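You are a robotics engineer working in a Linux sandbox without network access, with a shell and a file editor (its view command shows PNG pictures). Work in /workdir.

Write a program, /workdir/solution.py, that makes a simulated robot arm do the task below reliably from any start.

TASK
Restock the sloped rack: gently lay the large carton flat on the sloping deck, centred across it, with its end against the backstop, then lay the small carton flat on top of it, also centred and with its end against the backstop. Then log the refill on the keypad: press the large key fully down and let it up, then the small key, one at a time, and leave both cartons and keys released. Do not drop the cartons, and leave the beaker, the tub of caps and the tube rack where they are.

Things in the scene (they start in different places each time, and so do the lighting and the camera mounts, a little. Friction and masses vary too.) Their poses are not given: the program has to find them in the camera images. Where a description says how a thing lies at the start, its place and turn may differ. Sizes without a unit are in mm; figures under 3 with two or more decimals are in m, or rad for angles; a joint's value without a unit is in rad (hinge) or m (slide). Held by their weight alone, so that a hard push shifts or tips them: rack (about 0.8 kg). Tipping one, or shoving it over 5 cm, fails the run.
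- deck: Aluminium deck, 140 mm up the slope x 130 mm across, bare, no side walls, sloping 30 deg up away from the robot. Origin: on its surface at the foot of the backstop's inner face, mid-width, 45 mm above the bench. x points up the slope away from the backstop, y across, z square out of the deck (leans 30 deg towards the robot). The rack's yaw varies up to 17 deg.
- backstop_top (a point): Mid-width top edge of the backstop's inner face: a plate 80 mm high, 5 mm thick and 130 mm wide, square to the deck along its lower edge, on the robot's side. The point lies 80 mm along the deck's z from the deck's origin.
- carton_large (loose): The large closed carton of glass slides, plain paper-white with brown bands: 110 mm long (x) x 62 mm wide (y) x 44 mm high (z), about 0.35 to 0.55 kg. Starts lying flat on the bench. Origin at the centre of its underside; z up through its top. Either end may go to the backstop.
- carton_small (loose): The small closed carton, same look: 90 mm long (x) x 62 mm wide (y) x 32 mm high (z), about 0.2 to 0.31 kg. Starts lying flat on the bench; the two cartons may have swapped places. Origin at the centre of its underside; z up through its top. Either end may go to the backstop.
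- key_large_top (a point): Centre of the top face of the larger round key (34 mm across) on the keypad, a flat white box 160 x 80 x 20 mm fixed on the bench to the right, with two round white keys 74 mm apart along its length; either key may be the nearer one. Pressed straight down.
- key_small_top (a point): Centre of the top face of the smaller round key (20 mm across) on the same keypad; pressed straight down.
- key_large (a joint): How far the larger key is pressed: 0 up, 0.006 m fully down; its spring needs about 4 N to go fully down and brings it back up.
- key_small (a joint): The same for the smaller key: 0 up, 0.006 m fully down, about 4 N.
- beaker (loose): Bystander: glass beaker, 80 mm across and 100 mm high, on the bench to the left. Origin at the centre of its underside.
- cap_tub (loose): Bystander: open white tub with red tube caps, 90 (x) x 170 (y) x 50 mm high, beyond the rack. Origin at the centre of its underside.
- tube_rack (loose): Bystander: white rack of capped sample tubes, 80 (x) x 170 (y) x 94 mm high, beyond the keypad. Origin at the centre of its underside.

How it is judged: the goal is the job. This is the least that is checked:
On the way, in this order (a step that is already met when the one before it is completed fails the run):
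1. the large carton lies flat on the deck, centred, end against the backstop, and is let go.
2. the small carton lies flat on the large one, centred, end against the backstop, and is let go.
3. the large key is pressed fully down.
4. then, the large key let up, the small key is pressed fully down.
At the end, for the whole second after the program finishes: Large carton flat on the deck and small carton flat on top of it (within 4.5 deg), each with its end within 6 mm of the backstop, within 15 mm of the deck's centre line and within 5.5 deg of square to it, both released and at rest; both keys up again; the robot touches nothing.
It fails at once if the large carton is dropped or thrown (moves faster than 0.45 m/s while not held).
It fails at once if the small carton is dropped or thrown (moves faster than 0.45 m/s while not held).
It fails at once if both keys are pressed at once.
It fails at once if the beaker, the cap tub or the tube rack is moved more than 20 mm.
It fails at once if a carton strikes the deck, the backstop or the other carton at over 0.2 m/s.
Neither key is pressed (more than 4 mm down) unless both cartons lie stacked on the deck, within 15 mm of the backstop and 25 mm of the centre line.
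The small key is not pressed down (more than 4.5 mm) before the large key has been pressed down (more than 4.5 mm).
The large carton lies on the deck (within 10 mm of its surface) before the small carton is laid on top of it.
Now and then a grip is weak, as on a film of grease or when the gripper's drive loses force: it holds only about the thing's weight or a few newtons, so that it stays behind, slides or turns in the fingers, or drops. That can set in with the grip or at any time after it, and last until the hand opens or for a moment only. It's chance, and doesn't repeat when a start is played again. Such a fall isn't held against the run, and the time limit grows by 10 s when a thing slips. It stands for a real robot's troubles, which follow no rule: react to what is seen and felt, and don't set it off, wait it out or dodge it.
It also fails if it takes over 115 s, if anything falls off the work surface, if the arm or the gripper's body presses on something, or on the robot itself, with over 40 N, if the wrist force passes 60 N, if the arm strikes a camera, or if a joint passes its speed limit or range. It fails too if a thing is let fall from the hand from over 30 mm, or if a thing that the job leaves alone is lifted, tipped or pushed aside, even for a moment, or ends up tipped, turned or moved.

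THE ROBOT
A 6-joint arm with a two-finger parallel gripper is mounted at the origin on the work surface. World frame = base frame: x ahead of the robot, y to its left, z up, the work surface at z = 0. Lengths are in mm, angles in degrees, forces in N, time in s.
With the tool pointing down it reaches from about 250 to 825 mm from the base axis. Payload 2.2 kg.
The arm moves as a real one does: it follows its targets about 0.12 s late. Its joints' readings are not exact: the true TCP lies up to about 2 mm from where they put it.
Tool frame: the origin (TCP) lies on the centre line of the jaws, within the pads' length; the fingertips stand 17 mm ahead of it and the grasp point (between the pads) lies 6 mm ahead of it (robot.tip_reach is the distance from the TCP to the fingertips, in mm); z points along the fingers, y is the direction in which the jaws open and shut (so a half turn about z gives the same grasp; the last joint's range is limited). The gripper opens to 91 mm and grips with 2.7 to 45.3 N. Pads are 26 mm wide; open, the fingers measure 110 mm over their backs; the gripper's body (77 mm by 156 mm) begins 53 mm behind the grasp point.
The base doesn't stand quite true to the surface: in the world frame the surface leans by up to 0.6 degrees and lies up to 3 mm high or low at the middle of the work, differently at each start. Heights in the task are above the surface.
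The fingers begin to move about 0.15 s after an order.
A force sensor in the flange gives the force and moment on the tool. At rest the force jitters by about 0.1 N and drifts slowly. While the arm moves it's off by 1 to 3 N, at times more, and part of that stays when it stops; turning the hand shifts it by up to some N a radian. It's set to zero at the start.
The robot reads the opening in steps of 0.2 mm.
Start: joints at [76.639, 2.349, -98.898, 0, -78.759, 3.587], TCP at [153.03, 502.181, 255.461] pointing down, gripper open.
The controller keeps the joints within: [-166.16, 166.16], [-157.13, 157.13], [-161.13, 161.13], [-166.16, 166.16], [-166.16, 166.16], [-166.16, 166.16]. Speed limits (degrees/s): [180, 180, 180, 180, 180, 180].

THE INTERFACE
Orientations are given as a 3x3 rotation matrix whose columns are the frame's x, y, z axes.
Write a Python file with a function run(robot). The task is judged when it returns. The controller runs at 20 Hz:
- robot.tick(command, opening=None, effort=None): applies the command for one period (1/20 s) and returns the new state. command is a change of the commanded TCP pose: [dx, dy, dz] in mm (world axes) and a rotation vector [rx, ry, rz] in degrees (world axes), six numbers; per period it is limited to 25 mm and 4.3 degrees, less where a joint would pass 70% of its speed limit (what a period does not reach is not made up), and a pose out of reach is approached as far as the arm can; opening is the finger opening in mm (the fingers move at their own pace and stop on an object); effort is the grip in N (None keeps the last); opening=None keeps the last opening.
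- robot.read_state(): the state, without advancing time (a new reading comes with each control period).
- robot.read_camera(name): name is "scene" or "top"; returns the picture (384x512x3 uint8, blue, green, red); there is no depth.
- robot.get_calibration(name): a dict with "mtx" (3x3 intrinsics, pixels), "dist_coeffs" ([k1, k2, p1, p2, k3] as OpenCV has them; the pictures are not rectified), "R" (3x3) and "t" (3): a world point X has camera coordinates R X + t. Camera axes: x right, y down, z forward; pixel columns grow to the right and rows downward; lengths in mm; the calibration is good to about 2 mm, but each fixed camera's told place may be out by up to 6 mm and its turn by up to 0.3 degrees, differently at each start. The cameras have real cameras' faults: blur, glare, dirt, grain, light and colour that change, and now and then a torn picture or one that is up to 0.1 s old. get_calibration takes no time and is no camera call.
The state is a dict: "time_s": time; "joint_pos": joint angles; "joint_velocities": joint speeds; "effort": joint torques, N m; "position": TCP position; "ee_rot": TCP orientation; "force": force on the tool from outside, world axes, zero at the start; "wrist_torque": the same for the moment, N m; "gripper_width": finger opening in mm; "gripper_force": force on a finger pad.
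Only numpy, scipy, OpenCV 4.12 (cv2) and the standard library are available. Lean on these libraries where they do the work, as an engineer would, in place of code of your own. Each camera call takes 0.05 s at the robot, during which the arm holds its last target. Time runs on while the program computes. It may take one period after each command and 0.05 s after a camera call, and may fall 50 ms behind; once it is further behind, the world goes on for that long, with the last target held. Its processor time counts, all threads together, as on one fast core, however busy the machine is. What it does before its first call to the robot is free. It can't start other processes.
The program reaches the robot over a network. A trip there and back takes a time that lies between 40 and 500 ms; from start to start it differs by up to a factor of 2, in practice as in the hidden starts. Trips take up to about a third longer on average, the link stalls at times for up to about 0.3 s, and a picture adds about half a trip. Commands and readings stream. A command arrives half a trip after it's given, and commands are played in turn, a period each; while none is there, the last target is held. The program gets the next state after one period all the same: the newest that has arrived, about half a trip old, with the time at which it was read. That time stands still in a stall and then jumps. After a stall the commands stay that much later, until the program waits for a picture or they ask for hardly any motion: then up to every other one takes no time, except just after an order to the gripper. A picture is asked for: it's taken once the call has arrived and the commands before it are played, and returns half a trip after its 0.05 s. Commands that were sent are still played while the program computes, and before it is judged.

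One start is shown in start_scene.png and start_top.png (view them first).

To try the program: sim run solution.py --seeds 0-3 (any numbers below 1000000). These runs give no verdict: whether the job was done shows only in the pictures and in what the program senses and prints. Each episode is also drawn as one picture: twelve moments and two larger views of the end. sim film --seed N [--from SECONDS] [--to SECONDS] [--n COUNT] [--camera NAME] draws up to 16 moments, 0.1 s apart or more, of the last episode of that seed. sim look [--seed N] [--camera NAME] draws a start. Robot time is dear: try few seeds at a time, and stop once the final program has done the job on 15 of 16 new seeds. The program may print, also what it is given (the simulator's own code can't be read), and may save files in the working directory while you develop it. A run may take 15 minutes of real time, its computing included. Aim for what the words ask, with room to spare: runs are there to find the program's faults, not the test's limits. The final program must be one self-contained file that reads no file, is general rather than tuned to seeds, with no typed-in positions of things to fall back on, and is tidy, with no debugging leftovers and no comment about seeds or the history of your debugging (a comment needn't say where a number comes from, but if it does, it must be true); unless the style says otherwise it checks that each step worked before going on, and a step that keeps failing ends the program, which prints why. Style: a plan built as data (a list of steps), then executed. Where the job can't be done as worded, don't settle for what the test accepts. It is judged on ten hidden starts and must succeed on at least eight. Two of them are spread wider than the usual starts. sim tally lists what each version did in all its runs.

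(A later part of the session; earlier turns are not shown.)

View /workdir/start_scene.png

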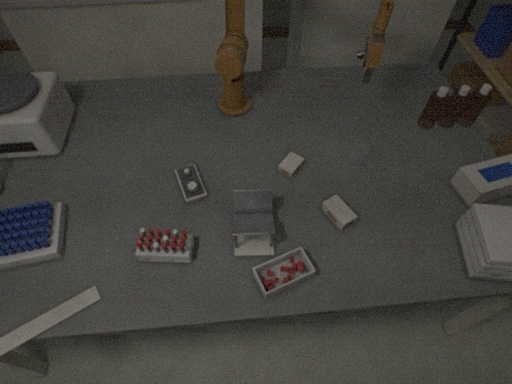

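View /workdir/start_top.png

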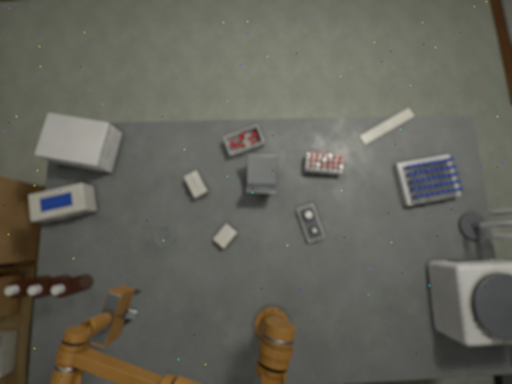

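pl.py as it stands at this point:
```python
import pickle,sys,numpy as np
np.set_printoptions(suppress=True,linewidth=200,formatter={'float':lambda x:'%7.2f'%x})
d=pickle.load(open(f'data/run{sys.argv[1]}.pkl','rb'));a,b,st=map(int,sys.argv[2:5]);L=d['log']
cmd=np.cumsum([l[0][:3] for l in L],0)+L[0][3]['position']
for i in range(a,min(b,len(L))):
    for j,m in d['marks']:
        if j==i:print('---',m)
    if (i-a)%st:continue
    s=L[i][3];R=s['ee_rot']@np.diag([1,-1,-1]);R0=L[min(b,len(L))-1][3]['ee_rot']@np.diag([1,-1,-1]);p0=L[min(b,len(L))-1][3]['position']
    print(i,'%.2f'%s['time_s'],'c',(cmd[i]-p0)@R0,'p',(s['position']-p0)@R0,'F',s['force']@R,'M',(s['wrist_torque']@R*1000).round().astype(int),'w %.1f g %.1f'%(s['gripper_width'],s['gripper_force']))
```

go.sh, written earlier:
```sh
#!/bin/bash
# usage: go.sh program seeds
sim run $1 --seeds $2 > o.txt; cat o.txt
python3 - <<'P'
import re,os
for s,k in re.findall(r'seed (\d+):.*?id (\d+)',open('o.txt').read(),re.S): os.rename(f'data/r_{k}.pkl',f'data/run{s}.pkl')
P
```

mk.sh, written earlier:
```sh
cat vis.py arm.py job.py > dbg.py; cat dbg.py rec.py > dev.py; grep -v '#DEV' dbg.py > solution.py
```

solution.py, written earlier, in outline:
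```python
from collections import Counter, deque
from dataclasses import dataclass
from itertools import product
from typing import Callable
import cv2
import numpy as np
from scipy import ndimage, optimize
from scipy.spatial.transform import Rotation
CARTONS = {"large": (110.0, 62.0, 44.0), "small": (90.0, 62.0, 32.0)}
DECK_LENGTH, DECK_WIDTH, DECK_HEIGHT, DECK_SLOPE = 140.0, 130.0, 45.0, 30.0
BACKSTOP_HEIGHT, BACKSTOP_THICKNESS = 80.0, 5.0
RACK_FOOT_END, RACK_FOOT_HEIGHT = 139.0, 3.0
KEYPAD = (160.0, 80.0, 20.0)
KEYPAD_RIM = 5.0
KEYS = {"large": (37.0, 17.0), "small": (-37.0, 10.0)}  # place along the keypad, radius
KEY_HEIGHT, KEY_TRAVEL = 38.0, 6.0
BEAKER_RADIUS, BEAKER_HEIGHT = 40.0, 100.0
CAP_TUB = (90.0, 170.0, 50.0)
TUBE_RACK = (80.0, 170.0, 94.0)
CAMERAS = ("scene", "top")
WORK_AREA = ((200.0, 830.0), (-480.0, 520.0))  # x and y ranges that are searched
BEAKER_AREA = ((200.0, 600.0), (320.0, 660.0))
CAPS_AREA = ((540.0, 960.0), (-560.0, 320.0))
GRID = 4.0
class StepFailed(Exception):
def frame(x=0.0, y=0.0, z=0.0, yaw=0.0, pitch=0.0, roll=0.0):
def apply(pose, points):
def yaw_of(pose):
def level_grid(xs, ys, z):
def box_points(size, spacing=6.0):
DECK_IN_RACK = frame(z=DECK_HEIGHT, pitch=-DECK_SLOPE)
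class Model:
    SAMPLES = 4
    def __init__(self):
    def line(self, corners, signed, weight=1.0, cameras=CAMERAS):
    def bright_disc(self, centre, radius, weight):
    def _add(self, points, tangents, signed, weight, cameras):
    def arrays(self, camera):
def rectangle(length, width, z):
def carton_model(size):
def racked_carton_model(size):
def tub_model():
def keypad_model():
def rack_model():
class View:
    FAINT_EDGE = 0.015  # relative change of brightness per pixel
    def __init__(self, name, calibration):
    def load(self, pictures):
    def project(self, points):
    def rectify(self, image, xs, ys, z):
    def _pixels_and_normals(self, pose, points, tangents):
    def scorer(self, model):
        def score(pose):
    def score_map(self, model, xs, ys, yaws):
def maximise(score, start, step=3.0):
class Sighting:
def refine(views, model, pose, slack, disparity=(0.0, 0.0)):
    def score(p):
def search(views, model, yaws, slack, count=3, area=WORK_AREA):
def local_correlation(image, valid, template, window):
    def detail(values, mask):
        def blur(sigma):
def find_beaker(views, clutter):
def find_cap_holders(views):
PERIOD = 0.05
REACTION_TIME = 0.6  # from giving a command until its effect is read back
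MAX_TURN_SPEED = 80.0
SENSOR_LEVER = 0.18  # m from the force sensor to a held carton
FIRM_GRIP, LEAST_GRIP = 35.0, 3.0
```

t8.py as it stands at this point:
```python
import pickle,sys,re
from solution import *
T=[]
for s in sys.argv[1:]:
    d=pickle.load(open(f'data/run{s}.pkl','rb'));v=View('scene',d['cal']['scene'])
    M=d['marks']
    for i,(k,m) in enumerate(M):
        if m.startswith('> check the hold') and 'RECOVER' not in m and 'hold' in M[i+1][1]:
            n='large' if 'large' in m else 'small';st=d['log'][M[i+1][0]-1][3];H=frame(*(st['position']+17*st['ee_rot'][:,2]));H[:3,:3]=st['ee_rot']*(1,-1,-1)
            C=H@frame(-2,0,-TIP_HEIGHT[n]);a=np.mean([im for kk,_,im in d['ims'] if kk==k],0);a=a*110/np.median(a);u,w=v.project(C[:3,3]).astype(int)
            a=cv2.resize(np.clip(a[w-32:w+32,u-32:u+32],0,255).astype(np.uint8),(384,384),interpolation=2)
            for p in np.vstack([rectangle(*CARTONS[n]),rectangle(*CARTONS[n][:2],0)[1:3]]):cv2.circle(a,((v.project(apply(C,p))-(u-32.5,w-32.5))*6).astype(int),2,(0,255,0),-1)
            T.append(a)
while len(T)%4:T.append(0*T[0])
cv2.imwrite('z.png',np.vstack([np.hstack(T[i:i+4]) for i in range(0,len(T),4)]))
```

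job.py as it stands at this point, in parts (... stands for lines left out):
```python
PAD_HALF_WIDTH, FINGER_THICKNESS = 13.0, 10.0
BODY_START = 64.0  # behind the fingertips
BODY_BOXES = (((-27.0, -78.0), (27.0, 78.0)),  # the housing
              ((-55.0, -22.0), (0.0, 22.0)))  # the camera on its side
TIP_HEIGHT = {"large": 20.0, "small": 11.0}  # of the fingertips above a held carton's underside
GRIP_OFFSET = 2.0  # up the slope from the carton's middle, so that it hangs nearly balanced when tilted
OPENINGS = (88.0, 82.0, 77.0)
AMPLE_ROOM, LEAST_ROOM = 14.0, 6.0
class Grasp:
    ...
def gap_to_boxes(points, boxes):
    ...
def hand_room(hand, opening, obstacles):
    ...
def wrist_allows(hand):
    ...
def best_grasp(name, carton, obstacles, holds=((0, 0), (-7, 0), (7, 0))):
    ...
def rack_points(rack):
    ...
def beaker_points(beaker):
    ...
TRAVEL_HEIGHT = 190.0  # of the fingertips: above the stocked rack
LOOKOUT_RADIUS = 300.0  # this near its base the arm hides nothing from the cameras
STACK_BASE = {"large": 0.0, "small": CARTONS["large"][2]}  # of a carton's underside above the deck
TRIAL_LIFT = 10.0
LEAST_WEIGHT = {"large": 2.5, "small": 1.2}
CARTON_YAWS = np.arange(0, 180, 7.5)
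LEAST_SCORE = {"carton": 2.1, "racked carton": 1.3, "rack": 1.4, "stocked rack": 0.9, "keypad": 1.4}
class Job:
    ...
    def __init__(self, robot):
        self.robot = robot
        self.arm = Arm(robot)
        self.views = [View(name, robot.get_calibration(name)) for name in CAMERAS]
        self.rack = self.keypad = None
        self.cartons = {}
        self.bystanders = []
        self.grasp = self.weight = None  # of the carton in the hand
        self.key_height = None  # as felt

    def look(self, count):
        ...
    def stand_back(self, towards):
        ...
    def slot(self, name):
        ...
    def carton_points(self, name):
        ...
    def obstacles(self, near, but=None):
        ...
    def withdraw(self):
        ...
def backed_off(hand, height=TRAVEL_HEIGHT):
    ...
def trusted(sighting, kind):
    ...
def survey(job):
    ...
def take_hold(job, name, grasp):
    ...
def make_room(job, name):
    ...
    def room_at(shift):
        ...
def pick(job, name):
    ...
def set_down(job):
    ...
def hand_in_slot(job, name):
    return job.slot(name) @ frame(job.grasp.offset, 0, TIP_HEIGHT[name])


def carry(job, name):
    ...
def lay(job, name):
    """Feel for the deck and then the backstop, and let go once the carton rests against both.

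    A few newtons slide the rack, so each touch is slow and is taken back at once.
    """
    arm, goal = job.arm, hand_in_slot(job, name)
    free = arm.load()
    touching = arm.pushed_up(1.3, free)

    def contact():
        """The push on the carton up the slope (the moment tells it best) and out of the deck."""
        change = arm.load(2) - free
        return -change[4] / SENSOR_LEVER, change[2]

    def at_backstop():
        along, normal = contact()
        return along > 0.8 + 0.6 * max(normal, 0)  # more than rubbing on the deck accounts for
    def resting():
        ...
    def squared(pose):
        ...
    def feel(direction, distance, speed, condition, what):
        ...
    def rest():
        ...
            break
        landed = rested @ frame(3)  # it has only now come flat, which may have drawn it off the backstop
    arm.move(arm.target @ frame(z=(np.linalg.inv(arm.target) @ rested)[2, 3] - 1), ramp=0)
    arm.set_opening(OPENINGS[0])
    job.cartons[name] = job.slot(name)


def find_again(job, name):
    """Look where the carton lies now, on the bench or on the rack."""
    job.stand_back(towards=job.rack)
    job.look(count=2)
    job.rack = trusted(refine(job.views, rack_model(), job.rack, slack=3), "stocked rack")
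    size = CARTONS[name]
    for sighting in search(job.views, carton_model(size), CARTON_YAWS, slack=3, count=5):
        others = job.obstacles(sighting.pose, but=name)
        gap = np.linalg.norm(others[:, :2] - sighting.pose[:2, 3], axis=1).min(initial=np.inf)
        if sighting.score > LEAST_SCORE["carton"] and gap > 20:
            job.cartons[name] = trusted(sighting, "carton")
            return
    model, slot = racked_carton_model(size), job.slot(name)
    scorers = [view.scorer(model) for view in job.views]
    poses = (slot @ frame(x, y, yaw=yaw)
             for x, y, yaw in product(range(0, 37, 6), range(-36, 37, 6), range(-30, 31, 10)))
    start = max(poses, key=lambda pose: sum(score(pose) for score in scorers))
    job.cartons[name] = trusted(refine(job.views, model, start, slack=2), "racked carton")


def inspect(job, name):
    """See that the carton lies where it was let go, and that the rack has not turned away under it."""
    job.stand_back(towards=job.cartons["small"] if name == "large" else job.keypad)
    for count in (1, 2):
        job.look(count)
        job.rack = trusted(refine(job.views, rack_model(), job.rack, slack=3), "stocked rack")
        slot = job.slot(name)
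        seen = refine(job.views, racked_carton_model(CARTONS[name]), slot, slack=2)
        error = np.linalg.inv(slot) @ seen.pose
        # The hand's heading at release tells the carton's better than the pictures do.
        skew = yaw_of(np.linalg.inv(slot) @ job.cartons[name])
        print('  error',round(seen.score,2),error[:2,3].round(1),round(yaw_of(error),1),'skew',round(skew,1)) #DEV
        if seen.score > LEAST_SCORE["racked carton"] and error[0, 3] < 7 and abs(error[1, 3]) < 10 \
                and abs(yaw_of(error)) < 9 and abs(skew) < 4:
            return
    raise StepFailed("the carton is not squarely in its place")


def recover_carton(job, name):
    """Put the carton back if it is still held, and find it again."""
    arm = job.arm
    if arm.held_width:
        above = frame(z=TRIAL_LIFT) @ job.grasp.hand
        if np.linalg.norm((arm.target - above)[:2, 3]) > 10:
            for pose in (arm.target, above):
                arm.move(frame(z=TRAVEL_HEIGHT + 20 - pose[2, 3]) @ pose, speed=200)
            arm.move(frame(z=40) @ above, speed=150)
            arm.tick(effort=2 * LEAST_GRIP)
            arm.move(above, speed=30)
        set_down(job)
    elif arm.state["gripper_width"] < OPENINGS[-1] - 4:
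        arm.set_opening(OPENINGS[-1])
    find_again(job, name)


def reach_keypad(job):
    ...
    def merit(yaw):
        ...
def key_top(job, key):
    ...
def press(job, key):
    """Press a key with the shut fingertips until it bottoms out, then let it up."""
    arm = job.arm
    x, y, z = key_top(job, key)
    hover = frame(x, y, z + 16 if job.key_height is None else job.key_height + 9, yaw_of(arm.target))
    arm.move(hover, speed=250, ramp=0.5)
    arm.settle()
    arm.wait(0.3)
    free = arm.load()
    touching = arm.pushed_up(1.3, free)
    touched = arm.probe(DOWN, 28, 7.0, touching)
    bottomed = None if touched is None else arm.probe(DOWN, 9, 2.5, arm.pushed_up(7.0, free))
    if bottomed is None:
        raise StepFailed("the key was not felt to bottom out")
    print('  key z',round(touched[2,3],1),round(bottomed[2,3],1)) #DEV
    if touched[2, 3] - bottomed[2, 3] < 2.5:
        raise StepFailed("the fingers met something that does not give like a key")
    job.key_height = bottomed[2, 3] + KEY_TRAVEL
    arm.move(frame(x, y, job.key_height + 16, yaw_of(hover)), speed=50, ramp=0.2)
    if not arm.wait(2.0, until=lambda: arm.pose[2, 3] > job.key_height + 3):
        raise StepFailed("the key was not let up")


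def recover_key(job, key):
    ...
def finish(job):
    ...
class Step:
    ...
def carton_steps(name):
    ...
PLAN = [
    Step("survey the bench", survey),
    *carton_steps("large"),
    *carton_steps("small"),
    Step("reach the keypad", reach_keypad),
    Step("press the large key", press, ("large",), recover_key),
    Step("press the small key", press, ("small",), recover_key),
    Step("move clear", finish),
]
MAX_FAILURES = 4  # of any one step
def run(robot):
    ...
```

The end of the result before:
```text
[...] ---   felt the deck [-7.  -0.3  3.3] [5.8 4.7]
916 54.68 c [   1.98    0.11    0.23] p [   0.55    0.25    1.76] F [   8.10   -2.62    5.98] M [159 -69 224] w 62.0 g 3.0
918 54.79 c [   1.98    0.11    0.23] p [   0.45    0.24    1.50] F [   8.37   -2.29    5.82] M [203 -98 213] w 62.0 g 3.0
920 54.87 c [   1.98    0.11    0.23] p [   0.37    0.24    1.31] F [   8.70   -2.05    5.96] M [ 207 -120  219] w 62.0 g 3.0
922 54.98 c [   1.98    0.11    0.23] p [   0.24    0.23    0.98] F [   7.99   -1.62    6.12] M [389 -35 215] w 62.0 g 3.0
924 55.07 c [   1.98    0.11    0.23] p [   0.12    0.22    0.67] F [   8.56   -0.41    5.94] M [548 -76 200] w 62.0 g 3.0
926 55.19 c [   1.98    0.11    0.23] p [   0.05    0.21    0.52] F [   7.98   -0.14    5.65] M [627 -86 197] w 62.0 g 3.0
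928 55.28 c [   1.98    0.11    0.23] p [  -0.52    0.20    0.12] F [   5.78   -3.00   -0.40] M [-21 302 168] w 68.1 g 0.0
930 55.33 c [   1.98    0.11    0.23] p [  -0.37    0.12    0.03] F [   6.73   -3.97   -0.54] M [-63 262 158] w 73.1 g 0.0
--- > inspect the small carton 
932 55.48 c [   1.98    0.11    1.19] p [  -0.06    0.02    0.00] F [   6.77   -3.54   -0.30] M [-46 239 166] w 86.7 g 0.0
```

```bash
cd /workdir; cat > fin.py <<'E'
import cv2,numpy as np,pickle,sys,glob,os,re
from solution import *
T=[]
for s in sys.argv[1:]:
    d=pickle.load(open(f'data/run{s}.pkl','rb'));f=cv2.imread(max(glob.glob(f'pics/film_*_{s}.png'),key=os.path.getmtime))[-450:]
    m=[m for _,m in d['marks'] if ' rack ' in m and 'seen' in m and '[' in m][-1];c=np.array(re.search(r'\[(.*?)\]',m)[1].split(),float)
    r=[]
    for n,im in(('top',f[:,:600]),('scene',f[:,600:])):
        u,v=(View(n,d['cal'][n]).project(np.array([c[0]+35,c[1],90.]))*600/512).astype(int)
        r.append(cv2.resize(im[v-32:v+32,u-30:u+30],(240,256),interpolation=2))
    r=np.hstack(r);cv2.putText(r,s,(3,18),0,.6,(0,255,255),2);T.append(r)
while len(T)%4:T.append(0*T[0])
cv2.imwrite('z.png',np.vstack([np.hstack(T[i:i+4]) for i in range(0,len(T),4)]))
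E
python3 fin.py 13 14 15 16 17 18 19 20
```

View /workdir/z.png

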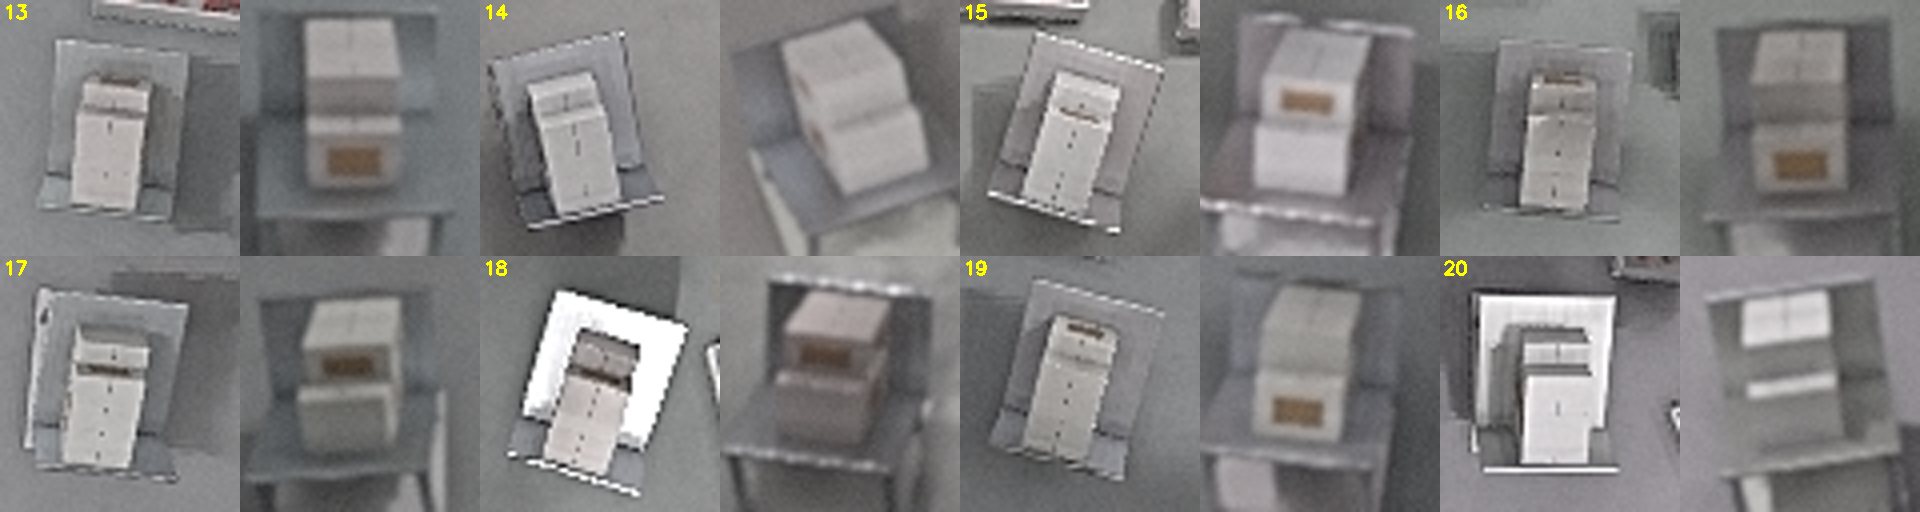

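```bash
cd /workdir; python3 - <<'E'
s=open('job.py').read()
def cut(a,b,new):
    global s
    i=s.index(a);j=s.index(b,i);s=s[:i]+new+s[j:]
cut("def lay(","def find_again(",'''class Touch:
    """Feels the rack through the held carton, with the hand kept square to its goal pose."""

    def __init__(self, arm, goal, weight):
        self.arm, self.goal, self.weight = arm, goal, weight
        self.free = arm.load()

    def push(self):
        """The push on the carton up the slope (the moment tells it best) and out of the deck."""
        change = self.arm.load(2) - self.free
        return -change[4] / SENSOR_LEVER, change[2]

    def deck(self):
        return self.push()[1] > 1.4

    def backstop(self):
        along, normal = self.push()
        return along > 0.8 + 0.6 * max(normal, 0)  # more than rubbing on the deck accounts for

    def support(self):
        along, normal = self.push()
        return normal > self.weight + 0.5 + 0.7 * max(along, 0)  # likewise for rubbing on the backstop

    def place(self, pose):
        """How far a hand pose lies from the goal, up the slope and out of the deck."""
        return (np.linalg.inv(self.goal) @ pose)[:3, 3] * (1, 0, 1)

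    def go(self, place):
        self.arm.move(self.goal @ frame(*place), speed=100, ramp=0)

    def seek(self, condition, direction, speed, back_off):
        """Creep until the condition holds and lasts, and back off from there; return the place of the touch."""
        for _ in range(5):
            pose = self.arm.probe(direction, 18 - self.place(self.arm.target) @ direction, speed, condition)
            if pose is None:
                break
            place = self.place(pose)
            print('  felt',condition.__name__,place.round(1),np.round(self.push(),1)) #DEV
            target = self.place(self.arm.target)
            self.go(target + ((place - target) @ direction - back_off) * direction)
            # The readings still to come are from beyond the touch, so a real one persists in them.
            self.arm.wait(0.1)
            if self.arm.wait(0.2, until=condition):
                return place
        raise StepFailed(f"no {condition.__name__} was felt")


def lay(job, name):
    """Feel for the deck and then the backstop, and let go once the carton rests against both.

    A few newtons slide the rack, so each touch is slow and is taken back at once.
    """
    arm, goal = job.arm, hand_in_slot(job, name)
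    touch = Touch(arm, goal, job.weight)
    light_grip, slack_grip = 2 * job.weight + 2, max(0.8 * job.weight, LEAST_GRIP)

    def rest():
        """With the grip slack, a carton that has turned in the fingers comes flat as it is lowered."""
        arm.tick(effort=slack_grip)
        return touch.seek(touch.support, DOWN, speed=3.0, back_off=-0.5)

    arm.tick(effort=light_grip)
    if arm.move(goal @ frame(13, 0, 9), speed=18, ramp=0.3, until=arm.pushed_up(1.8, touch.free)):
        print(f"The {name} carton touched early: it has shifted in the fingers.")
        touch.go(touch.place(arm.pose))
        arm.wait(REACTION_TIME + 0.2)
        landed = rest()
    else:
        landed = touch.seek(touch.deck, DOWN, speed=4.0, back_off=2.5)
    for _ in range(3):
        arm.tick(effort=light_grip)
        touch.go(landed + 2.5 * UP)
        if not arm.wait(1.2, until=lambda: not touch.deck()):
            arm.probe(UP, 4, 4.0, lambda: not touch.deck())
        touch.seek(touch.backstop, BACK, speed=4.0, back_off=0.0)
        rested = rest()
        if rested[2] > landed[2] - 3:
            break
        landed = rested - 3 * BACK  # it has only now come flat, which may have drawn it off the backstop
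    arm.set_opening(OPENINGS[0])
    job.cartons[name] = job.slot(name)


''')
s=s.replace("job.grasp.offset, 0, TIP_HEIGHT[name])\n\n\ndef carry","job.grasp.offset, job.aim, TIP_HEIGHT[name])\n\n\ndef carry")
s=s.replace("        self.key_height = None","        self.aim = 0.0  # sideways correction over the deck, learnt from where a carton was seen to land\n        self.key_height = None")
cut("        if seen.score > LEAST_SCORE[\"racked carton\"] and error","def recover_carton",'''        laid = seen.score > LEAST_SCORE["racked carton"] and error[0, 3] < 8 and abs(yaw_of(error)) < 9
        good = laid and abs(error[1, 3]) < 10 and abs(skew) < 4
        if good:
            break
    if laid:
        job.aim -= np.clip(0.7 * error[1, 3], -8, 8)
    if not good:
        raise StepFailed("the carton is not squarely in its place")


''')
s=s.replace("""    touching = arm.pushed_up(1.3, free)
    touched = arm.probe(DOWN, 28, 7.0, touching)
    bottomed = None if touched is None else arm.probe(DOWN, 9, 2.5, arm.pushed_up(7.0, free))
    if bottomed is None:""","""    touched = arm.probe(DOWN, arm.target[2, 3] - (z - 10), 7.0, arm.pushed_up(1.3, free))
    if touched is None:
        raise StepFailed("no key was felt")
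    bottomed = arm.probe(DOWN, arm.target[2, 3] - (z - 10 - KEY_TRAVEL), 2.5, arm.pushed_up(7.0, free))
    if bottomed is None:""")
open('job.py','w').write(s)
E
sh mk.sh
cat > inj.py <<'E'

# test-only: lose the carton at a chosen moment
_t=_Rec.tick
def _tick(s,c,opening=None,effort=None):
    k=int(abs(s.r.get_calibration('top')['t'][0])*1000)
    what,delay={36531:('> carry the large',14),58929:('> lay the large',10),23861:('> carry the small',30),46200:('> lay the small',15)}[k]
    m=[i for i,t in s.marks if t.startswith(what)]
    if m and len(s.log)==m[0]+delay:opening=66
    if m and len(s.log)==m[0]+delay+6:opening=0
    return _t(s,c,opening,effort)
_Rec.tick=_tick
E
cat dev.py inj.py > droptest.py; ./go.sh droptest.py 0-3 | grep -v '> \|seen rack \|seen keypad\|drawn\|printed\| id \| key -\?[0-9]'; python3 fin.py 0 1 2 3
```

View /workdir/z.png

```text
seed 0: ran (84.93 s, 2.2 s of it while the program computed)
  peaks (forces smoothed over 0.04 s; joint_speed as a share of its limit): {'wrist_N': 12.28, 'joint_speed': 0.62}
    3.0 [1]   seen carton 2.9 [570.8 330.4] 134.4 [-7.2  0.9]
    3.0 [1]   seen carton 3.02 [478.6 205.5] 88.4 [-6.9  0.4]
    3.0 [1]   grasp 2.0 88.0 45.4 -46
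    11.7 [137]   weight 4.98 35
    13.3 [168] Could not carry the large carton: the carton slipped out of the fingers.
    18.4 [224]   seen stocked rack 2.06 [499.5  37.9] -16.2 [ 0.2 -0.9]
    18.4 [224]   seen carton 3.0 [549.9 314.9] 132.6 [-0.6  0.3]
    18.4 [224]   grasp 2.0 88.0 20.1 -47
    25.2 [354]   weight 5.04 35
    34.5 [540]   felt deck [13.1  0.  -2.9] [-0.1  2.5]
    38.6 [622]   felt backstop [ 0.7  0.  -0.3] [ 1.1 -0.3]
    40.4 [659]   felt support [ 1.  0. -4.] [0.4 6.1]
    45.0 [717]   seen stocked rack 1.71 [504.3  37.6] -16.4 [-0.3 -0.6]
    45.0 [717]   error 2.63 [ 1.5 -0.7] 1.8 skew 0.1
    45.0 [717]   grasp 2.0 88.0 39.9 88
    51.3 [844]   weight 3.05 35
    60.5 [1028]   felt deck [13.  -0.  -1.2] [-0.5  1.4]
    63.5 [1087]   felt backstop [ 4.7 -0.   1.5] [ 1.  -0.1]
    64.6 [1110]   felt support [ 2.8  0.  -0.6] [1.2 5.3]
    68.9 [1164]   seen stocked rack 1.72 [503.9  37.8] -16.4 [-1.  -0.7]
    68.9 [1164]   error 2.62 [-4.   0.2] 2.6 skew 0.0
    75.8 [1302]   key z 41.4 35.8
    81.1 [1407]   key z 41.7 35.9
    83.4 [1453] The rack is restocked and the refill is logged.
seed 1: ran (126.06 s, 2.97 s of it while the program computed)
  peaks (forces smoothed over 0.04 s; joint_speed as a share of its limit): {'wrist_N': 11.95, 'joint_speed': 0.64}
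    3.2 [1]   seen carton 3.31 [677.4 142. ] 103.4 [ 4.5 -3.4]
    3.2 [1]   seen carton 3.39 [518.3 348.5] 140.0 [ 3.3 -3.6]
    3.2 [1]   grasp 2.0 88.0 36.7 103
    12.2 [140]   weight 5.18 35
    17.1 [237] The large carton touched early: it has shifted in the fingers.
    17.5 [246] Could not lay the large carton: the carton slipped out of the fingers.
    23.1 [307]   seen stocked rack 1.71 [592.4 -88.5] 17.1 [ 0.4 -1.4]
    23.1 [307]   seen racked carton 3.31 [634.2 -69.7] 14.9 [-0.1 -0.4]
    23.1 [307]   grasp 9.0 88.0 7.2 15
    30.9 [455]   weight 4.77 35
    37.6 [588]   felt deck [12.6 -0.   1.9] [-1.4  2.1]
    41.5 [666]   felt backstop [ 1.1 -0.   4.3] [ 0.9 -0.1]
    49.8 [832] Could not lay the large carton: no support was felt.
    50.6 [849] Could not lay the large carton: the carton slipped out of the fingers.
    55.5 [896]   seen stocked rack 1.75 [592.9 -90.7] 16.9 [-0.3  0.7]
    55.5 [896]   seen racked carton 3.3 [634.1 -70.1] 15.8 [-0.2 -0.5]
    55.5 [896]   grasp 9.0 88.0 7.3 16
    63.4 [1045]   weight 5.11 35
    70.6 [1189]   felt deck [13.2 -0.  -0.2] [-0.1  1.7]
    75.0 [1278]   felt backstop [-0.6 -0.   2.4] [ 1.  -0.2]
    77.0 [1318]   felt support [ 0.5 -0.  -1. ] [1.8 7.4]
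    81.8 [1381]   seen stocked rack 1.74 [594.4 -87.7] 17.3 [ 0.9 -1.7]
    81.8 [1381]   error 3.16 [-0.1  0.3] -1.1 skew -0.3
    81.8 [1381]   grasp 2.0 88.0 122.2 -40
    88.2 [1507]   weight 3.28 35
    97.4 [1690]   felt deck [13.   0.   0.7] [-0.5  1.6]
    102.3 [1788]   felt backstop [-2.5  0.   3.2] [ 1.1 -0.4]
    103.4 [1811]   felt support [-4.7  0.   1.2] [0.5 4.3]
    108.0 [1868]   seen stocked rack 2.01 [597.5 -91.4] 17.7 [-0.2  0.8]
    108.0 [1868]   error 3.37 [-2.7  9.3] -1.1 skew -0.3
    116.0 [2027]   key z 41.6 35.7
    122.1 [2151]   key z 42.0 36.3
    124.5 [2197] The rack is restocked and the refill is logged.
seed 2: ran (89.97 s, 2.23 s of it while the program computed)
  peaks (forces smoothed over 0.04 s; joint_speed as a share of its limit): {'wrist_N': 13.92, 'joint_speed': 0.5}
    3.5 [1]   seen carton 3.29 [658.  243.7] 165.7 [-3.   1.5]
    3.5 [1]   seen carton 3.23 [496.  278.4] 125.8 [-2.5  1.9]
    3.5 [1]   grasp 2.0 88.0 78.0 -14
    12.3 [138]   weight 5.06 35
    20.9 [311]   felt deck [13.6  0.   1.1] [-0.6  2.8]
    25.5 [402]   felt backstop [0.7 0.  4.4] [ 0.9 -0.5]
    27.8 [448]   felt support [ 2.1  0.  -0.1] [0.4 6. ]
    32.9 [510]   seen stocked rack 1.78 [591.1 -79.1] -14.2 [ 0.1 -0.6]
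    32.9 [510]   error 3.06 [-1.6  4.2] 1.3 skew 0.3
    32.9 [510]   grasp 2.0 88.0 101.3 -54
    39.3 [638]   weight 3.01 35
    41.7 [686] Could not carry the small carton: the carton slipped out of the fingers.
    46.9 [730]   seen stocked rack 1.76 [591.2 -79.1] -14.0 [-0.  -0.6]
    46.9 [730]   seen carton 3.35 [541.8 196.2] 158.1 [-0.2  0.2]
    46.9 [730]   grasp 2.0 88.0 inf -22
    53.4 [856]   weight 3.13 35
    61.7 [1021]   felt deck [12.8 -0.   1. ] [-0.6  1.5]
    66.2 [1112]   felt backstop [-1.4  0.   3.6] [ 0.9 -0.5]
    67.6 [1139]   felt support [-3.   0.   1.1] [0.5 4.2]
    72.3 [1196]   seen stocked rack 2.01 [592.7 -78.9] -14.3 [-0.2 -0.7]
    72.3 [1196]   error 2.94 [-2.6  2.6] 2.5 skew 0.2
    80.1 [1352]   key z 36.4 31.6
    86.0 [1471]   key z 37.1 31.4
    88.4 [1518] The rack is restocked and the refill is logged.
seed 3: ran (92.31 s, 2.41 s of it while the program computed)
  peaks (forces smoothed over 0.04 s; joint_speed as a share of its limit): {'wrist_N': 12.85, 'joint_speed': 0.42}
    3.3 [1]   seen carton 2.99 [661.6 271.5] 104.1 [1.5 1. ]
    3.3 [1]   seen carton 3.08 [357.9 338.6] 74.6 [2.6 0.2]
    3.3 [1]   grasp 2.0 88.0 113.5 104
    12.0 [135]   weight 4.62 35
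    20.4 [303]   felt deck [13.5  0.   2.3] [-0.1  1.6]
    26.7 [429]   felt backstop [-7.2  0.   5.6] [1. 0.]
    29.0 [475]   felt support [-5.7  0.   0.9] [0.6 6. ]
    33.8 [536]   seen stocked rack 1.65 [550. -66.] 2.9 [0.6 1. ]
    33.8 [536]   error 2.96 [ 3.5 -2.2] -0.3 skew 0.3
    33.8 [536]   grasp 2.0 88.0 112.8 75
    40.0 [660]   weight 2.95 35
    45.8 [776] The small carton touched early: it has shifted in the fingers.
    46.2 [784] Could not lay the small carton: the carton slipped out of the fingers.
    51.7 [841]   seen stocked rack 1.72 [550.2 -66.3] 3.2 [0.1 0.8]
    51.7 [841]   seen racked carton 2.86 [572.5 -64.9] 1.9 [-0.1  0. ]
    51.7 [841]   grasp 2.0 88.0 10.9 2
    59.2 [983]   weight 3.26 35
    66.3 [1125]   felt deck [13.6 -0.   0.1] [-0.4  2.1]
    68.7 [1171]   felt backstop [8.9 0.  2.9] [ 1.  -0.3]
    70.5 [1209]   felt support [ 9.  -0.  -0.8] [-0.8  4.5]
    75.2 [1264]   seen stocked rack 1.77 [553.9 -65.6] 2.7 [0.  0.9]
    75.2 [1264]   error 2.87 [ 5.6 -0.9] -0.2 skew 0.4
    82.5 [1411]   key z 37.4 32.0
    88.3 [1528]   key z 36.8 31.3
    90.7 [1575] The rack is restocked and the refill is logged.
4 run
```

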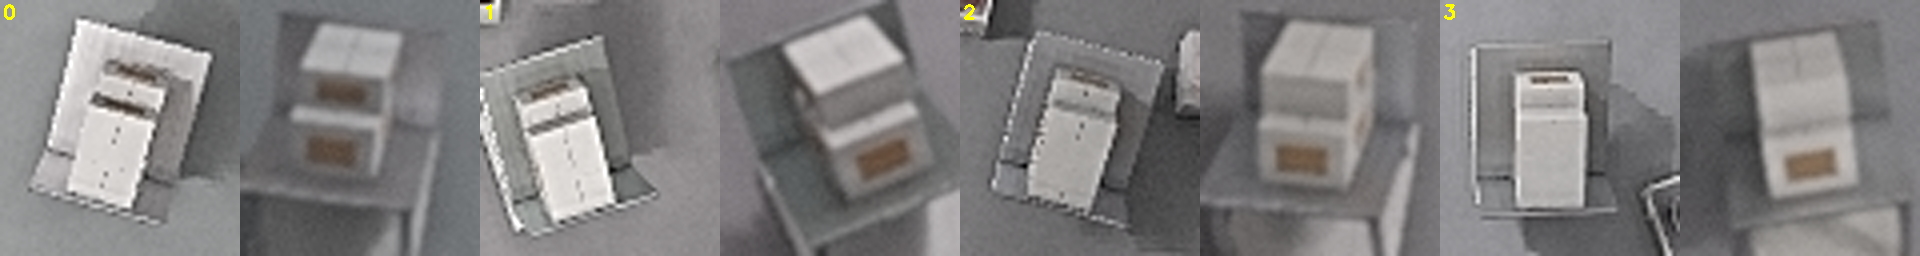

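```bash
cd /workdir; python3 pl.py 1 575 850 7; echo;python3 pl.py 1 1680 1835 4; echo; python3 pl.py 3 1160 1230 3
```

```text
575 36.98 c [ -20.90   -0.69  -33.94] p [ -22.71   -0.26  -32.43] F [ -10.91    0.62   -1.47] M [-15 725 -28] w 61.9 g 11.5
582 37.34 c [ -20.91   -0.69  -35.34] p [ -21.01   -1.27  -33.11] F [ -10.86    1.47   -2.22] M [-12 727 -26] w 61.9 g 11.5
---   felt deck [12.6 -0.   1.9] [-1.4  2.1]
589 37.69 c [ -20.90   -0.69  -32.14] p [ -20.09   -1.13  -34.15] F [ -11.08    0.49    1.34] M [-179  943    1] w 61.9 g 11.5
596 38.00 c [ -21.31   -0.69  -32.14] p [ -19.18   -0.94  -34.73] F [ -11.05    0.59    0.56] M [-231  897   20] w 61.9 g 11.5
603 38.38 c [ -22.51   -0.69  -32.14] p [ -17.41   -0.33  -31.47] F [ -10.80    0.90   -2.20] M [-13 744 -24] w 61.9 g 11.5
610 38.74 c [ -23.91   -0.69  -32.14] p [ -20.80    0.77  -31.75] F [ -10.99    0.90   -1.80] M [ -6 732 -21] w 61.9 g 11.5
617 39.08 c [ -25.31   -0.69  -32.14] p [ -23.22   -0.28  -31.51] F [ -10.84    1.00   -1.81] M [-14 732 -21] w 61.9 g 11.5
624 39.42 c [ -26.71   -0.69  -32.13] p [ -25.11   -0.41  -31.46] F [ -11.08    1.16   -2.31] M [-19 731 -13] w 61.9 g 11.5
631 39.75 c [ -28.11   -0.69  -32.13] p [ -26.43    0.09  -31.53] F [ -11.15    1.32   -1.87] M [ 21 768 -18] w 61.9 g 11.5
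638 40.12 c [ -29.51   -0.69  -32.13] p [ -27.33   -0.32  -31.53] F [ -11.15    1.29   -1.75] M [-13 742 -21] w 61.9 g 11.5
645 40.48 c [ -30.91   -0.69  -32.13] p [ -28.48   -0.38  -31.53] F [ -10.91    1.21   -2.05] M [-10 731 -13] w 61.9 g 11.5
652 40.82 c [ -32.31   -0.69  -32.13] p [ -29.79   -0.40  -31.53] F [ -10.75    1.19   -1.91] M [-12 728 -13] w 61.9 g 11.5
659 41.18 c [ -33.71   -0.69  -32.13] p [ -31.26   -0.40  -31.53] F [ -10.51    0.94   -2.38] M [-18 737 -18] w 61.9 g 11.5
---   felt backstop [ 1.1 -0.   4.3] [ 0.9 -0.1]
666 41.54 c [ -32.80   -0.69  -32.13] p [ -32.07   -0.48  -31.36] F [  -9.47    1.13   -1.61] M [-16 490 -55] w 61.9 g 11.5
673 41.88 c [ -32.80   -0.69  -32.58] p [ -33.68   -0.54  -31.35] F [  -9.04    0.26   -1.47] M [-51 443 -55] w 61.9 g 11.5
680 42.23 c [ -32.80   -0.69  -33.63] p [ -33.57   -0.57  -31.28] F [  -7.87    1.28    2.37] M [ 11 187 -71] w 62.0 g 3.8
687 42.59 c [ -32.80   -0.69  -34.68] p [ -33.14   -0.82  -32.31] F [  -9.08    2.56    3.90] M [162 423 -76] w 62.0 g 3.8
694 42.94 c [ -32.81   -0.69  -35.73] p [ -32.39   -0.81  -33.81] F [  -9.45    0.69    3.72] M [-126  408  -95] w 62.0 g 3.8
701 43.29 c [ -32.81   -0.69  -36.78] p [ -32.06   -0.78  -34.89] F [  -9.13    0.10    3.78] M [-271  358  -88] w 62.0 g 3.8
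708 43.62 c [ -32.81   -0.69  -37.83] p [ -32.12   -0.73  -35.92] F [  -8.44   -0.40    3.79] M [-308  292  -91] w 62.0 g 3.8
715 43.99 c [ -32.81   -0.69  -38.88] p [ -32.36   -0.72  -37.05] F [  -8.42   -0.43    4.17] M [-309  292 -100] w 62.0 g 3.8
722 44.33 c [ -32.81   -0.69  -39.93] p [ -32.32   -0.55  -38.13] F [  -8.76   -0.77    3.49] M [-383  347  -79] w 62.0 g 3.8
729 44.68 c [ -32.81   -0.69  -40.98] p [ -32.22   -0.51  -39.17] F [  -9.10   -1.37    3.55] M [-435  355  -58] w 62.0 g 3.8
736 45.03 c [ -32.81   -0.69  -42.03] p [ -32.16   -0.48  -40.20] F [  -8.79   -1.31    3.59] M [-429  316  -53] w 62.0 g 3.8
743 45.39 c [ -32.81   -0.70  -43.08] p [ -32.19   -0.36  -41.32] F [  -8.52   -1.13    3.82] M [-423  322  -48] w 62.0 g 3.8
750 45.73 c [ -32.82   -0.70  -44.13] p [ -32.24   -0.36  -42.35] F [  -9.02   -1.58    3.57] M [-413  331  -54] w 62.0 g 3.8
757 46.05 c [ -32.82   -0.70  -45.18] p [ -32.24   -0.36  -43.31] F [  -8.68   -0.75    4.19] M [-383  339  -51] w 62.0 g 3.8
764 46.43 c [ -32.82   -0.70  -46.23] p [ -32.23   -0.37  -44.45] F [  -9.32   -0.85    3.96] M [-380  332  -47] w 62.0 g 3.8
771 46.79 c [ -32.82   -0.70  -47.28] p [ -32.22   -0.37  -45.52] F [  -8.89   -0.73    3.88] M [-357  332  -45] w 62.0 g 3.8
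778 47.14 c [ -32.82   -0.70  -48.33] p [ -32.23   -0.37  -46.57] F [  -8.83   -0.51    3.81] M [-343  326  -46] w 62.0 g 3.8
785 47.49 c [ -32.82   -0.70  -49.38] p [ -32.23   -0.37  -47.62] F [  -8.62   -0.76    4.31] M [-334  332  -46] w 62.0 g 3.8
792 47.84 c [ -32.82   -0.70  -50.43] p [ -32.23   -0.37  -48.68] F [  -8.44   -0.61    4.07] M [-313  326  -47] w 62.0 g 3.8
799 48.18 c [ -32.82   -0.70  -51.48] p [ -32.24   -0.37  -49.70] F [  -8.27   -0.62    3.84] M [-305  325  -50] w 62.0 g 3.8
806 48.53 c [ -32.83   -0.70  -52.53] p [ -32.24   -0.37  -50.75] F [  -8.31   -0.50    4.18] M [-292  328  -45] w 62.0 g 3.8
813 48.88 c [ -32.83   -0.70  -53.58] p [ -32.24   -0.38  -51.77] F [  -8.48   -0.42    3.78] M [-280  326  -45] w 62.0 g 3.8
820 49.24 c [ -32.83   -0.70  -54.48] p [ -32.24   -0.38  -52.87] F [  -8.42   -0.28    4.08] M [-271  325  -45] w 62.0 g 3.8
827 49.58 c [ -32.83   -0.70  -54.48] p [ -32.24   -0.38  -53.85] F [  -8.64   -0.20    3.81] M [-262  322  -47] w 62.0 g 3.8
--- Could not lay the large carton: no support was felt.
--- > lay the large carton RECOVER
834 49.92 c [ -29.32   -0.70  -48.42] p [ -32.24   -0.38  -53.90] F [  -8.62   -0.43    4.30] M [-260  328  -53] w 62.0 g 3.8
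841 50.29 c [  -2.43   -0.68   -1.97] p [ -31.87   -0.08  -53.09] F [  -9.67    0.18    0.04] M [-253  401  -19] w 62.0 g 3.8
848 50.64 c [  26.80   -0.66   48.52] p [  -5.26    0.16   -8.46] F [  -8.12    1.57    1.82] M [-38 319 -28] w 56.2 g 0.0
--- Could not lay the large carton: the carton slipped out of the fingers.
--- > lay the large carton RECOVER

1680 96.92 c [  14.07   -0.31   -0.36] p [  12.65    0.27    1.13] F [ -10.27    1.01   -0.01] M [-14 613 -16] w 62.0 g 8.6
1684 97.12 c [  14.07   -0.31   -1.16] p [  14.39    0.00    0.93] F [ -10.19    1.36   -0.52] M [-19 613 -19] w 62.0 g 8.6
1688 97.31 c [  14.07   -0.31   -1.96] p [  14.55    0.05    0.20] F [ -10.70    0.81   -0.52] M [-13 616 -24] w 62.0 g 8.6
---   felt deck [13.   0.   0.7] [-0.5  1.6]
1692 97.52 c [  14.07   -0.31    1.82] p [  14.83   -0.07   -0.13] F [ -10.53    2.29    4.42] M [337 687 -67] w 62.0 g 8.6
1696 97.72 c [  14.06   -0.31    1.82] p [  15.69   -0.38   -0.64] F [  -9.40    1.68    4.87] M [218 536 -98] w 62.0 g 8.6
1700 97.89 c [  13.86   -0.31    1.82] p [  16.10   -0.40   -0.05] F [ -10.29    1.25   -1.40] M [  4 637 -24] w 62.0 g 8.6
1704 98.12 c [  13.06   -0.31    1.82] p [  16.75    0.25    1.86] F [ -10.18    0.50   -1.00] M [ -9 614 -23] w 62.0 g 8.6
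1708 98.33 c [  12.26   -0.31    1.82] p [  17.29    0.36    2.81] F [ -10.24    0.73   -0.89] M [-10 619 -19] w 62.0 g 8.6
1712 98.53 c [  11.46   -0.30    1.82] p [  15.50    0.46    2.75] F [  -9.34    0.60   -0.61] M [-17 627 -29] w 62.0 g 8.6
1716 98.72 c [  10.66   -0.30    1.83] p [  13.15    0.12    2.50] F [ -10.17    1.12   -0.37] M [-16 615 -27] w 62.0 g 8.6
1720 98.92 c [   9.86   -0.30    1.83] p [  11.83   -0.09    2.52] F [ -10.04    0.58   -0.62] M [-18 612 -19] w 62.0 g 8.6
1724 99.11 c [   9.06   -0.30    1.83] p [  10.81   -0.11    2.51] F [  -9.89    0.80   -0.80] M [-12 614 -21] w 62.0 g 8.6
1728 99.31 c [   8.26   -0.30    1.83] p [   9.85    0.00    2.50] F [ -10.11    0.98   -0.90] M [-15 609 -21] w 62.0 g 8.6
1732 99.53 c [   7.46   -0.30    1.83] p [   9.02    0.39    2.45] F [ -10.29    0.73   -0.81] M [-12 611 -24] w 62.0 g 8.6
1736 99.72 c [   6.66   -0.30    1.83] p [   8.56    0.16    2.44] F [ -10.61    0.63   -0.92] M [-18 620 -25] w 62.0 g 8.6
1740 99.92 c [   5.86   -0.30    1.83] p [   7.90    0.07    2.43] F [  -9.93    0.79   -1.10] M [-18 617 -20] w 62.0 g 8.6
1744 100.12 c [   5.06   -0.30    1.83] p [   7.18    0.03    2.43] F [  -9.85    1.17   -0.38] M [-16 614 -22] w 62.0 g 8.6
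1748 100.31 c [   4.26   -0.30    1.83] p [   6.45    0.01    2.43] F [  -9.89    1.12   -0.95] M [-17 610 -25] w 62.0 g 8.6
1752 100.53 c [   3.46   -0.30    1.83] p [   5.59    0.01    2.43] F [ -10.00    1.30   -0.67] M [-11 608 -19] w 62.0 g 8.6
1756 100.72 c [   2.66   -0.29    1.83] p [   4.83    0.00    2.43] F [ -10.06    1.12   -0.75] M [ -7 613 -18] w 62.0 g 8.6
1760 100.91 c [   1.86   -0.29    1.83] p [   4.07    0.00    2.43] F [ -10.56    1.12   -0.48] M [-15 617 -21] w 62.0 g 8.6
1764 101.12 c [   1.06   -0.29    1.83] p [   3.23    0.00    2.43] F [  -9.94    1.24   -0.09] M [ -8 602 -24] w 62.0 g 8.6
1768 101.30 c [   0.26   -0.29    1.83] p [   2.50    0.00    2.43] F [  -9.98    0.79   -0.31] M [-10 609 -18] w 62.0 g 8.6
1772 101.53 c [  -0.54   -0.29    1.83] p [   1.60    0.00    2.43] F [  -9.70    0.90   -0.86] M [-14 615 -18] w 62.0 g 8.6
1776 101.71 c [  -1.34   -0.29    1.83] p [   0.87    0.00    2.43] F [  -9.79    0.65   -0.90] M [-13 612 -19] w 62.0 g 8.6
1780 101.92 c [  -2.14   -0.29    1.83] p [   0.03    0.01    2.43] F [ -10.08    0.79   -0.60] M [-14 615 -21] w 62.0 g 8.6
1784 102.12 c [  -2.94   -0.29    1.83] p [  -0.76    0.01    2.43] F [  -9.64    0.91   -0.38] M [-12 616 -19] w 62.0 g 8.6
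---   felt backstop [-2.5  0.   3.2] [ 1.1 -0.4]
1788 102.33 c [  -1.43   -0.29    1.83] p [  -0.91   -0.07    2.61] F [  -7.99    1.10   -1.13] M [ 13 273 -77] w 62.0 g 8.6
1792 102.52 c [  -1.43   -0.29    1.83] p [  -1.36   -0.28    2.82] F [  -6.95    0.63   -0.00] M [-36 138 -86] w 62.0 g 8.6
1796 102.72 c [  -1.43   -0.29    1.23] p [  -1.72   -0.33    2.86] F [  -7.62    0.49    0.00] M [-43 226 -76] w 62.0 g 8.6
1800 102.90 c [  -1.43   -0.29    0.63] p [  -1.76   -0.32    2.85] F [  -8.29    0.55   -0.92] M [-95 311 -41] w 62.0 g 3.0
1804 103.12 c [  -1.43   -0.29    0.03] p [  -1.85   -0.32    2.61] F [  -5.80    0.79    0.41] M [-43 -29 -91] w 62.0 g 3.0
1808 103.33 c [  -1.43   -0.29   -0.57] p [  -3.06    0.05    1.02] F [  -7.23    0.90    0.57] M [-67  82 -20] w 62.0 g 3.0
---   felt support [-4.7  0.   1.2] [0.5 4.3]
1812 103.53 c [  -1.43   -0.29   -0.63] p [  -2.69    0.08    0.39] F [ -10.62    0.68    4.17] M [ 58 708 -65] w 62.0 g 3.0
1816 103.72 c [  -1.43   -0.29   -0.63] p [  -1.98    0.16   -0.02] F [ -10.68    0.60    3.94] M [-100  687  -87] w 62.0 g 3.0
1820 103.92 c [  -1.43   -0.29   -0.63] p [  -1.54    0.26   -0.22] F [ -11.47    0.88    2.03] M [-26 808 -21] w 62.0 g 3.0
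1824 104.12 c [  -1.43   -0.29   -0.63] p [  -0.40   -0.06   -0.08] F [  -8.83    0.82    2.47] M [-16 322 -20] w 66.6 g 0.0
1828 104.32 c [  -1.43   -0.29   -0.63] p [  -0.01   -0.02    0.00] F [  -8.74    1.26    2.17] M [-15 331 -16] w 85.5 g 0.0
--- > inspect the small carton 
1832 104.53 c [  -1.42   -0.29    8.93] p [  -0.00   -0.00   -0.00] F [  -8.69    0.90    1.79] M [-16 338 -23] w 88.0 g 0.0

1160 68.14 c [  -2.00   -0.24    3.72] p [  -0.34    1.00    4.32] F [  -0.87   -1.60   -1.64] M [-44 524 -12] w 62.0 g 8.5
1163 68.28 c [  -2.60   -0.24    3.73] p [  -1.06    1.09    4.31] F [  -0.81   -2.17   -1.79] M [-41 514  -7] w 62.0 g 8.5
1166 68.41 c [  -3.20   -0.24    3.73] p [  -1.24    1.06    4.31] F [  -0.42   -2.41   -1.65] M [-34 513 -14] w 62.0 g 8.5
1169 68.59 c [  -3.80   -0.24    3.73] p [  -1.44    0.35    4.47] F [   0.15   -2.14   -1.59] M [  5 362 -49] w 62.0 g 8.5
---   felt backstop [8.9 0.  2.9] [ 1.  -0.3]
1172 68.74 c [  -1.45   -0.24    3.72] p [  -1.49   -0.01    4.65] F [   1.10   -1.74   -2.36] M [ 60 174 -92] w 62.0 g 8.5
1175 68.89 c [  -1.45   -0.24    3.72] p [  -1.83   -0.25    4.77] F [   1.41   -2.24   -1.53] M [-26  43 -93] w 62.0 g 8.5
1178 69.03 c [  -1.45   -0.24    3.27] p [  -2.13   -0.38    4.83] F [   2.24   -2.80   -0.98] M [-60  43 -79] w 62.0 g 8.5
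1181 69.20 c [  -1.45   -0.24    2.82] p [  -2.16   -0.39    4.82] F [   1.88   -3.07   -1.40] M [-109   67  -64] w 62.0 g 3.0
1184 69.34 c [  -1.45   -0.24    2.37] p [  -2.23   -0.39    4.70] F [   2.20   -3.47   -0.98] M [-135   16  -60] w 62.0 g 3.0
1187 69.49 c [  -1.45   -0.24    1.92] p [  -2.73   -0.38    3.65] F [   1.67   -1.94   -1.01] M [-28 111 -35] w 62.0 g 3.0
1190 69.63 c [  -1.46   -0.24    1.47] p [  -2.69   -0.39    2.89] F [   0.03   -2.78   -1.16] M [-80 327   6] w 62.0 g 3.0
1193 69.79 c [  -1.46   -0.24    1.02] p [  -2.61   -0.33    2.34] F [  -0.94   -2.32   -1.47] M [-44 506  -9] w 62.0 g 3.0
1196 69.92 c [  -1.46   -0.24    0.57] p [  -2.37   -0.35    2.11] F [  -0.68   -2.26   -1.52] M [-45 519  -8] w 62.0 g 3.0
1199 70.08 c [  -1.46   -0.24    0.12] p [  -2.00   -0.40    1.91] F [  -0.59   -2.09   -1.36] M [-43 524  -6] w 62.0 g 3.0
1202 70.25 c [  -1.46   -0.24   -0.33] p [  -2.04   -0.40    1.50] F [  -0.62   -2.16   -1.83] M [-42 523 -17] w 62.0 g 3.0
1205 70.38 c [  -1.46   -0.24   -0.78] p [  -2.04   -0.40    1.29] F [  -1.63   -2.41    2.30] M [ 86 680   3] w 62.0 g 3.0
1208 70.55 c [  -1.46   -0.24   -1.23] p [  -1.31   -0.27    0.82] F [  -0.88   -2.55    3.80] M [-49 645 -59] w 62.0 g 3.0
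---   felt support [ 9.  -0.  -0.8] [-0.8  4.5]
1211 70.69 c [  -1.46   -0.24   -0.20] p [  -0.72   -0.16    0.48] F [  -1.69   -2.49    3.01] M [-51 688 -46] w 62.0 g 3.0
1214 70.83 c [  -1.46   -0.24   -0.20] p [  -0.19   -0.09    0.16] F [  -1.02   -2.92    4.94] M [-109  595  -30] w 62.0 g 3.0
1217 70.99 c [  -1.46   -0.24   -0.20] p [   0.01   -0.03    0.04] F [  -1.03   -2.76    4.73] M [-161  515    3] w 62.0 g 3.0
1220 71.13 c [  -1.46   -0.24   -0.20] p [   0.01   -0.03    0.04] F [  -0.44   -3.15    3.97] M [-167  528   -4] w 62.0 g 3.0
1223 71.30 c [  -1.46   -0.24   -0.20] p [   0.02    0.00    0.01] F [   0.01   -2.47    0.77] M [-41 298 -14] w 70.5 g 0.0
1226 71.45 c [  -1.46   -0.24   -0.20] p [   0.00   -0.00   -0.00] F [   0.45   -2.74    0.94] M [-45 314  -9] w 85.5 g 0.0
--- > inspect the small carton 
1229 71.59 c [  -1.45   -0.24    5.23] p [   0.00    0.00    0.00] F [   0.40   -2.26    0.65] M [-44 313 -19] w 87.8 g 0.0
```

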